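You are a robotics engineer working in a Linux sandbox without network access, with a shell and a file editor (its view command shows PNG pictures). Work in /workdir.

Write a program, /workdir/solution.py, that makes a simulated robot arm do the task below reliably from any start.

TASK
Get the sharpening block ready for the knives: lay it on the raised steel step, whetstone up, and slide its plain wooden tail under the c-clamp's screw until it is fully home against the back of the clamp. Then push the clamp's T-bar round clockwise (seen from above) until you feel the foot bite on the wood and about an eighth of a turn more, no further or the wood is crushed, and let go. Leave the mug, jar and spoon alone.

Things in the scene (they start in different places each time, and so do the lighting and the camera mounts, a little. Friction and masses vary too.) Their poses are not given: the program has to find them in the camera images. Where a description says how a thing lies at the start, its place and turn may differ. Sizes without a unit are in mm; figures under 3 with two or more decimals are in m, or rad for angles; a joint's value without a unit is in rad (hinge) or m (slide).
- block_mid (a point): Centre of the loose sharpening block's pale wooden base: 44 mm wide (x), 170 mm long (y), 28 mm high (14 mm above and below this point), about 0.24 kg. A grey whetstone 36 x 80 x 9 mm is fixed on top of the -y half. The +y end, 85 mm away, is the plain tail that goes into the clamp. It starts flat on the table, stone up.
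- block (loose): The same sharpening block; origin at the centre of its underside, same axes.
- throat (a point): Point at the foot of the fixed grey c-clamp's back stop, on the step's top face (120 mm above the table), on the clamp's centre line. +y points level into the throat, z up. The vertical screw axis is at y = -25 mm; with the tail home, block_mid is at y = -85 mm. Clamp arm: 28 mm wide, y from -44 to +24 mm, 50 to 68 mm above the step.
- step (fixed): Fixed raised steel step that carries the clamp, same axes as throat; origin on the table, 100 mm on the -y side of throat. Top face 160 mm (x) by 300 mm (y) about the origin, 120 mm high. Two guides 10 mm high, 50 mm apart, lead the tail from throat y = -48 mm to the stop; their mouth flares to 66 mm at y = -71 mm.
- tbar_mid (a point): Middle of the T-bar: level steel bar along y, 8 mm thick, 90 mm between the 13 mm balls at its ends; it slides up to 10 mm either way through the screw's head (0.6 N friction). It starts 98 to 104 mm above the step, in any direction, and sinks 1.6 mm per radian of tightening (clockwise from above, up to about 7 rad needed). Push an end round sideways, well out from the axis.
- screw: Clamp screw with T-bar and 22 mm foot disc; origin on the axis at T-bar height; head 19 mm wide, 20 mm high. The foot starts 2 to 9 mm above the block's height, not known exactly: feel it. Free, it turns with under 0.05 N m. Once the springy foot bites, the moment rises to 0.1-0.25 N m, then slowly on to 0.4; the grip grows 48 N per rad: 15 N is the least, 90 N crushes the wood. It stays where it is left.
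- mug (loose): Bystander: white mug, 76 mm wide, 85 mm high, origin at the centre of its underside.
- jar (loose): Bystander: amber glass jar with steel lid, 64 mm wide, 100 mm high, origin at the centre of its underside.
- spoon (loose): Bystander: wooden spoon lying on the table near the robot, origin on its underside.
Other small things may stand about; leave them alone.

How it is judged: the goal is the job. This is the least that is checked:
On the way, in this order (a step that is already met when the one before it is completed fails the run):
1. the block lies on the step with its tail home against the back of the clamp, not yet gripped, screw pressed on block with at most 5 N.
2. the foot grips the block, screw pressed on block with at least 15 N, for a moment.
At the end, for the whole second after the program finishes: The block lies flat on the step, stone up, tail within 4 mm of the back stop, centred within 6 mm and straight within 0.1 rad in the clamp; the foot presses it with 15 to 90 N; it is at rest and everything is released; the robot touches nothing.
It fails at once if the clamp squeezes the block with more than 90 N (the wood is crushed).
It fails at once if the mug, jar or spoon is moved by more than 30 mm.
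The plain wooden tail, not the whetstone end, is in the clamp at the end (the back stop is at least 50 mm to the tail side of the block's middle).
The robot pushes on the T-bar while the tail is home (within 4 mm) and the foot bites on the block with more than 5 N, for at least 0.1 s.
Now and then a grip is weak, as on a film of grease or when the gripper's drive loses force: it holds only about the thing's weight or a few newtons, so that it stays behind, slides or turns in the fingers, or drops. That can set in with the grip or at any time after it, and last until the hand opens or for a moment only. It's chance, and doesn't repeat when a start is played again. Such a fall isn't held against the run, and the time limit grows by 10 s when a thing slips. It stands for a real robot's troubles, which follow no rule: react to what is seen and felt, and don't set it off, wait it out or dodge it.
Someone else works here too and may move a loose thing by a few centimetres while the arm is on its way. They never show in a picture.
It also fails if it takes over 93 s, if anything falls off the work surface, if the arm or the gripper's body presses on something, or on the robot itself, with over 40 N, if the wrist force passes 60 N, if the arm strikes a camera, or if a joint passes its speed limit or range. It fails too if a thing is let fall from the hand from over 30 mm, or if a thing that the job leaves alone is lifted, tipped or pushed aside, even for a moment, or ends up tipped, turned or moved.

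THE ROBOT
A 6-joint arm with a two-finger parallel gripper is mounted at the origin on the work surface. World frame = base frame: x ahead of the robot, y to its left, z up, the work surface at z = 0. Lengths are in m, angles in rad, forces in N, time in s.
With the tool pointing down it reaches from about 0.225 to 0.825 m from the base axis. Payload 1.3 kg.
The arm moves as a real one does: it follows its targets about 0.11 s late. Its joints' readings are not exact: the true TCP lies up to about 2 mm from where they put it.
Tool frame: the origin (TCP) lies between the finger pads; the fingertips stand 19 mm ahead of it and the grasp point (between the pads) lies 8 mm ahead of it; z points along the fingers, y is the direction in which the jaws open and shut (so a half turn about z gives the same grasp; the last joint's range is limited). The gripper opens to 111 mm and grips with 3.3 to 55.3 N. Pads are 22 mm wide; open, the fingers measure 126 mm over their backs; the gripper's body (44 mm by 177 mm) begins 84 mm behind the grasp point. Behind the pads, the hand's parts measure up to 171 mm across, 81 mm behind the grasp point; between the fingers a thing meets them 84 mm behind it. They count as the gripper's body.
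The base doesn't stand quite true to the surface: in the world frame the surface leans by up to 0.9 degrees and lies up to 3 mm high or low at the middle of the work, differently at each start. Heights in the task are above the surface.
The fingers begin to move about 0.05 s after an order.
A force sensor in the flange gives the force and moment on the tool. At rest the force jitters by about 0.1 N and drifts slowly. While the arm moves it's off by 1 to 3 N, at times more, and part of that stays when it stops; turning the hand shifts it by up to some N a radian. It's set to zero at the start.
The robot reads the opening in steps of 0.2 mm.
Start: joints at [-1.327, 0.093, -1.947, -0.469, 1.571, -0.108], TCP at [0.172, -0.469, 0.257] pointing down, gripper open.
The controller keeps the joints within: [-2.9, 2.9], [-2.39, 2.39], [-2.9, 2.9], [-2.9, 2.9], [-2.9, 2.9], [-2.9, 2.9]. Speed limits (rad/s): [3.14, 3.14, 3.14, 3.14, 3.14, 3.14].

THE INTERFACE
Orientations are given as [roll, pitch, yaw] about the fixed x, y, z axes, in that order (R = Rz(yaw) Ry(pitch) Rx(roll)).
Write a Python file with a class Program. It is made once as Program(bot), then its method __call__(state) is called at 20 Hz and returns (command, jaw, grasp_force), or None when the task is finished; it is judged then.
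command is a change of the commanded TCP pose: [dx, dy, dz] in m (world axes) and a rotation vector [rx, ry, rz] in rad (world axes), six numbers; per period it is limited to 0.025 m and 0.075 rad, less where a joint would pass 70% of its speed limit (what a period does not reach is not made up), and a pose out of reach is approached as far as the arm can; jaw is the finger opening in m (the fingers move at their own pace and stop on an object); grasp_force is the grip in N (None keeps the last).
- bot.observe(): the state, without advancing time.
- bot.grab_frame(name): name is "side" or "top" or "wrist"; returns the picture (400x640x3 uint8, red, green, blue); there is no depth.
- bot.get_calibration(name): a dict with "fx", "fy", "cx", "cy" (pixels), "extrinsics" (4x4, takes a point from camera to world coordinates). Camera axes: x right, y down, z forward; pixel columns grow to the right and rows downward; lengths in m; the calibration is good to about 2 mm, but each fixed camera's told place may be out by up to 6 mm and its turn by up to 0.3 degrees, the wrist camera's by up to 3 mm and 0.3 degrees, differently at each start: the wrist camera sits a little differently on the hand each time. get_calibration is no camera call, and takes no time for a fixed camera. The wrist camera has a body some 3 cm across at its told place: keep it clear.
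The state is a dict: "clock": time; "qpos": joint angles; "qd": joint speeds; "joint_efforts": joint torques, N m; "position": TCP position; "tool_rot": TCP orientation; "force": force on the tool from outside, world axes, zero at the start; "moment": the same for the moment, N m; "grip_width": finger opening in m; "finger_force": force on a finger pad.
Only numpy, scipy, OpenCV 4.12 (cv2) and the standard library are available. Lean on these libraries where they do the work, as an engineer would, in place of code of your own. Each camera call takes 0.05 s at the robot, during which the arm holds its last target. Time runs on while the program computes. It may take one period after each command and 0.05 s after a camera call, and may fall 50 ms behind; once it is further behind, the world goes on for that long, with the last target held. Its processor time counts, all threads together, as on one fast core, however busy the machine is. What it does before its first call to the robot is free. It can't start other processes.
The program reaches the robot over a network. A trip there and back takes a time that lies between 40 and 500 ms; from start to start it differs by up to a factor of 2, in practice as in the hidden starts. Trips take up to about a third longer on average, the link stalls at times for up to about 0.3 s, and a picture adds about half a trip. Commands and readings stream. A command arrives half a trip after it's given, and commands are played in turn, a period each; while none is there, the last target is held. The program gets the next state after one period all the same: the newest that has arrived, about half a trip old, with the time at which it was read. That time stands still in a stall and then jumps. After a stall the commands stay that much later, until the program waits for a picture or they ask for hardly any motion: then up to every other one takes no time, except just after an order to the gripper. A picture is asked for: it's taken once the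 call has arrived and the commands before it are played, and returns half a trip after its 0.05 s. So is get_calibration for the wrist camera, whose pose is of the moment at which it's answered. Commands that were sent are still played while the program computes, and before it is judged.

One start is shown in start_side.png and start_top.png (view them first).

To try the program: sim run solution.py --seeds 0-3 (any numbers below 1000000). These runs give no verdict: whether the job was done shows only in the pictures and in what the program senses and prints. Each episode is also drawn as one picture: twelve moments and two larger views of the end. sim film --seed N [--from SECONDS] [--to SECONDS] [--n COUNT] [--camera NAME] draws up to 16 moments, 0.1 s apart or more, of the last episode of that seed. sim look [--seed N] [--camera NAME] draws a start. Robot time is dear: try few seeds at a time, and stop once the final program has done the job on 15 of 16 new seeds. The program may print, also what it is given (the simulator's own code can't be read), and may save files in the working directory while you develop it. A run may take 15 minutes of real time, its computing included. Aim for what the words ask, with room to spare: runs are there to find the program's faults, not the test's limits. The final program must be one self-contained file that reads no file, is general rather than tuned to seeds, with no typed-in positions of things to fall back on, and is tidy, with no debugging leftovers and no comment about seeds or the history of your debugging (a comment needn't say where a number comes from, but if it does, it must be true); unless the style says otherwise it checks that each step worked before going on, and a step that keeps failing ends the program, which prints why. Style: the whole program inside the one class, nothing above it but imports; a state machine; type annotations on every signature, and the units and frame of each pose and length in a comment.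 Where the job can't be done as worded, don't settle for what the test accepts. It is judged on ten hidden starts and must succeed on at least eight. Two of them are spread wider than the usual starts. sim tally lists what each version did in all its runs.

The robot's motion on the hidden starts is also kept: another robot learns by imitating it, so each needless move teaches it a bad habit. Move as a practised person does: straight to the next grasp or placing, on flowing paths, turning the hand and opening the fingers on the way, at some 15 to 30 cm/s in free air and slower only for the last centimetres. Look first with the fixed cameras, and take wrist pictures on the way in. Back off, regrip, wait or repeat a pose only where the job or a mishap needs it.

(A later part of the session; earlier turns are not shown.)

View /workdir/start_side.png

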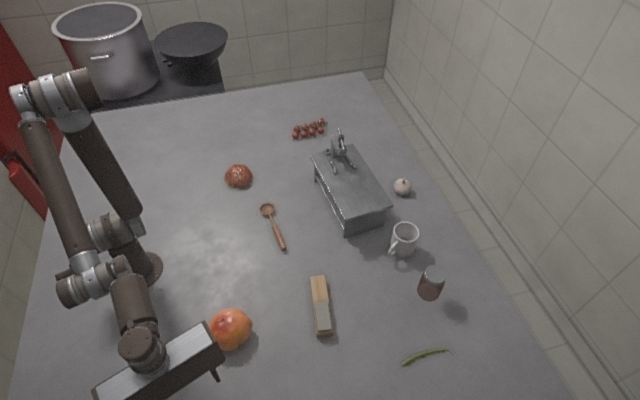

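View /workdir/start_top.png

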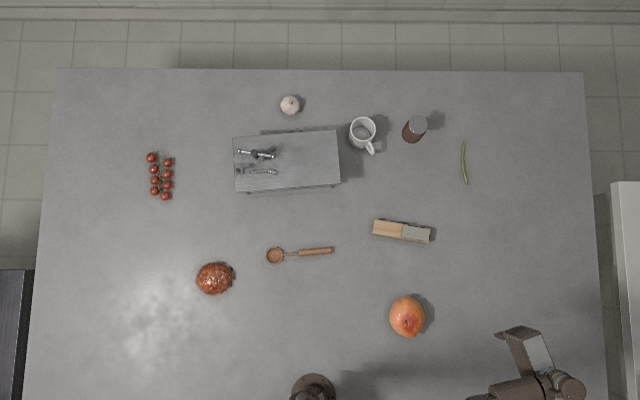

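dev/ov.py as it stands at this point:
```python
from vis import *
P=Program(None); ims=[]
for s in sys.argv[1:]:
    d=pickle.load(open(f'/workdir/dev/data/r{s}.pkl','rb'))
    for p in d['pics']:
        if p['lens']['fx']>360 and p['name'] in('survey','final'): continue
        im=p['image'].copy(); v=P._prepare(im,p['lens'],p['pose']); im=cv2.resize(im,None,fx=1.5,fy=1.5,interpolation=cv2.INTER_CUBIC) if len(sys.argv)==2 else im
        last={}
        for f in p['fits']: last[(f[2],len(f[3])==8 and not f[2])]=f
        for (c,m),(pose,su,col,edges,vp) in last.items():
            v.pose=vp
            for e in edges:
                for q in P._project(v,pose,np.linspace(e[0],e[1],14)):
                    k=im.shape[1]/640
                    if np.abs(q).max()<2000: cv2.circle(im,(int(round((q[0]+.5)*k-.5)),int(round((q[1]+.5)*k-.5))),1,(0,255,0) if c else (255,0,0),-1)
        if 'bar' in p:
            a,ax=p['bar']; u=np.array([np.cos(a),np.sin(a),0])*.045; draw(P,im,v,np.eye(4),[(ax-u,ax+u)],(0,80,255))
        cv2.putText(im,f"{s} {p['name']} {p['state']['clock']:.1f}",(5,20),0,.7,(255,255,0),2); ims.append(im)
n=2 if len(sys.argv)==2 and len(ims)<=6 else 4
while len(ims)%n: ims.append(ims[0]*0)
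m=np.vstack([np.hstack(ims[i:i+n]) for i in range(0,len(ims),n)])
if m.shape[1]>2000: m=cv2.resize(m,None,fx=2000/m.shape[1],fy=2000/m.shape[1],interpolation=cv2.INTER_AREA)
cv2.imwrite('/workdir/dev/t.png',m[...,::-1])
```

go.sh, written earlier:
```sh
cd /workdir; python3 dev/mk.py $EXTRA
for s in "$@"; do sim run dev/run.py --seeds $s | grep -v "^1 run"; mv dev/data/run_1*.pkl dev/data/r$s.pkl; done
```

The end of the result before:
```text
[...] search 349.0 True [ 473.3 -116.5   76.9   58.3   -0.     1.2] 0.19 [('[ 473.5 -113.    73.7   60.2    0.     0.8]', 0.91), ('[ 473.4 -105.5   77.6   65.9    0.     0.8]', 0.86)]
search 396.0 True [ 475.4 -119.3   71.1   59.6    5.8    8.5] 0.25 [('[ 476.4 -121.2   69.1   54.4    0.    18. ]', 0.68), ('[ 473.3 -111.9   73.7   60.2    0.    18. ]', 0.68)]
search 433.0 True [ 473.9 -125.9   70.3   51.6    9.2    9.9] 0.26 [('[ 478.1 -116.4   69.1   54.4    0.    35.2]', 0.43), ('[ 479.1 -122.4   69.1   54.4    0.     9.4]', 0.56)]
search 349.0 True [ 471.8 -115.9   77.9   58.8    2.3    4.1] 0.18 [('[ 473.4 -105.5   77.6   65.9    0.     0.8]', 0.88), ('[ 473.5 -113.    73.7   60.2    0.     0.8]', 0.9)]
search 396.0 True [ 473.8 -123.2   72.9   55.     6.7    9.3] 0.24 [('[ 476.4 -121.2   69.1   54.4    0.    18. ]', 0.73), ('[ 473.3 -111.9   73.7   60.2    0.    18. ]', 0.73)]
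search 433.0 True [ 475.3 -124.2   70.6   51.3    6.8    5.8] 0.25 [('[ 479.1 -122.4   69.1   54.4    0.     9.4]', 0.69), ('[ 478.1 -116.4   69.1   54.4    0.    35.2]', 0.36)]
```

```bash
cd /workdir; for p in "20 0.9" "24 1.1" "25 1.25"; do set -- $p; echo $2 > dev/at.txt; EXTRA=dev/drop.py bash dev/go.sh $1 | grep -v -E "mount|step \["; done; python3 dev/ov.py 20 24 25
```

View /workdir/dev/t.png

```text
seed 20: ran (25.32 s, 0.65 s of it while the program computed)
  peaks (forces smoothed over 0.04 s; joint_speed as a share of its limit): {'wrist_N': 7.69, 'joint_speed': 0.3}; upsets: ['block was moved 26 mm at 1.9 s']
  printed:
       approach block [430.0, -175.6, 2.1, -0.3, -0.1, 9.1] d [1.0, -3.4, 2.1, -0.3, -0.1, 1.1] 1.00
    6.3 s: the block slipped out -> search
       search block [444.7, -176.0, 3.5, 0.0, -0.0, 16.4] d [-0.1, 7.1, 3.5, 0.0, -0.0, 0.4] 1.00
       approach block [443.5, -177.1, 3.0, -1.1, -0.3, 15.9] d [1.5, -0.7, 3.0, -1.1, -0.3, -0.1] 0.99
       align grasp [0.3, -16.0, 31.4, -180.0, 11.7, -90.0] 1.00
       inspect block in throat [0.0, -87.1, 0.9, -0.0, 0.0, 0.2] 0.88
       bar 0.16 lead 0.32
    The foot bit after 3.9 rad and was tightened by an eighth of a turn.
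       final block in throat [-0.7, -85.6, 0.7, 0.0, 0.0, 1.1] 0.88
       bar 1.99 lead 0.27
    approach@0.3 grasp@3.1 carry@4.8 search@6.3 approach@7.4 grasp@9.1 carry@10.7 align@12.4 lay@12.7 slide@13.9 inspect@15.7 engage@17.4 tighten@18.4 leave@22.8 None@23.6
       low pad force (5.9, 0) (6.3, 0) 10
seed 20 drawn, picture: /workdir/pics/film_38_20.png
seed 24: ran (26.42 s, 1.04 s of it while the program computed)
  peaks (forces smoothed over 0.04 s; joint_speed as a share of its limit): {'wrist_N': 11.54, 'joint_speed': 0.35}; upsets: ['block was moved 35 mm at 1.7 s']
  printed:
       approach block [383.7, -276.0, -2.8, -0.1, 0.0, -21.8] d [-2.4, 1.3, -2.8, -0.1, 0.0, -1.8] 0.99
    6.1 s: the block slipped out -> search
       search block [454.8, -161.8, 0.0, 0.0, 0.0, -20.0] d [0.0, -0.0, 0.0, 0.0, 0.0, 0.0] 0.00
       search block [456.3, -170.1, 0.5, -0.0, -0.1, -19.1] d [-0.4, -0.3, 0.5, -0.0, -0.1, 0.9] 0.68
       approach block [453.1, -162.9, -0.3, -0.0, 0.1, -19.2] d [0.6, 2.7, -0.3, -0.0, 0.1, 0.8] 0.84
       align grasp [-0.4, -14.7, 34.2, -180.0, 10.4, -89.6] 0.96
       inspect block in throat [0.8, -86.3, 1.6, 0.0, 0.0, -0.2] 0.94
       bar 2.67 lead 0.52
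    The foot bit after 3.3 rad and was tightened by an eighth of a turn.
       final block in throat [1.0, -86.1, 2.1, 0.0, 0.0, -0.5] 0.91
       bar 1.62 lead 0.21
    approach@0.3 grasp@2.8 carry@4.4 search@6.1 approach@7.5 grasp@9.3 carry@10.9 align@12.9 lay@13.2 slide@14.9 inspect@16.9 engage@18.6 tighten@19.7 leave@23.7 None@24.5
       low pad force (5.7, 0) (6.1, 0) 10
seed 24 drawn, picture: /workdir/pics/film_39_24.png
seed 25: ran (17.04 s, 3.25 s of it while the program computed)
  peaks (forces smoothed over 0.04 s; joint_speed as a share of its limit): {'wrist_N': 4.42, 'joint_speed': 0.33}
  printed:
       approach block [357.7, -328.1, 0.0, 0.0, 0.0, -4.0] d [0.0, 0.0, 0.0, 0.0, 0.0, 0.0] 0.00
    2.6 s: the block is not where it was -> search
       search block [358.1, -331.6, 6.5, -0.8, -0.2, -4.7] d [0.6, -5.2, 6.5, -0.8, -0.2, -0.7] 0.76
    6.5 s: the block slipped out -> search
       search block [388.0, -142.5, 0.0, 0.0, 0.0, -40.0] d [0.0, 0.0, 0.0, 0.0, 0.0, 0.0] 0.00
       search block [381.6, -127.3, 1.6, -0.0, -0.0, 128.2] d [-0.0, -2.6, 1.6, -0.0, -0.0, 0.2] 0.55
       search block [377.2, -142.8, -0.9, -0.0, 0.1, 129.5] d [-0.5, 4.4, -0.9, -0.0, 0.1, 1.5] 0.50
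    9.4 s: no block is seen with its stone up -> search
       search block [384.1, -147.1, 0.0, 0.0, 0.0, -40.0] d [0.0, 0.0, 0.0, 0.0, 0.0, 0.0] 0.00
       search block [380.7, -127.6, 0.8, 0.0, -0.0, 128.2] d [0.3, -1.7, 0.8, 0.0, -0.0, 0.2] 0.55
       search block [377.0, -143.2, -0.8, -0.0, 0.1, 129.5] d [-0.7, 4.8, -0.8, -0.0, 0.1, 1.5] 0.50
    11.5 s: no block is seen with its stone up -> search
       search block [381.8, -140.4, -2.6, -0.0, 0.1, -42.1] d [-3.1, 9.6, -2.6, -0.0, 0.1, -2.1] 0.41
       search block [380.7, -127.6, 0.6, 0.0, -0.0, 128.2] d [0.3, -1.7, 0.6, 0.0, -0.0, 0.2] 0.59
       search block [379.2, -140.1, -1.6, -0.0, 0.1, 130.1] d [0.4, 1.1, -1.6, -0.0, 0.1, 2.1] 0.45
    13.6 s: no block is seen with its stone up -> search
       search block [373.8, -152.7, 0.0, 0.0, 0.0, -44.0] d [0.0, -0.0, 0.0, 0.0, 0.0, 0.0] 0.00
       search block [381.8, -126.4, 0.7, -0.0, -0.0, 128.2] d [0.5, -0.4, 0.7, -0.0, -0.0, 0.2] 0.55
       search block [379.0, -142.3, -0.7, -0.0, 0.1, 129.0] d [-1.2, 2.6, -0.7, -0.0, 0.1, 1.0] 0.41
    15.7 s: no block is seen with its stone up -> search
    Giving up, 'search' keeps failing: no block is seen with its stone up
    approach@0.4 search@2.6 grasp@3.0 carry@4.6 search@6.5 search@9.4 search@11.5 search@13.6 search@15.7
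       low pad force (6.0, 0) (6.5, 0) 11
seed 25 drawn, picture: /workdir/pics/film_40_25.png
```

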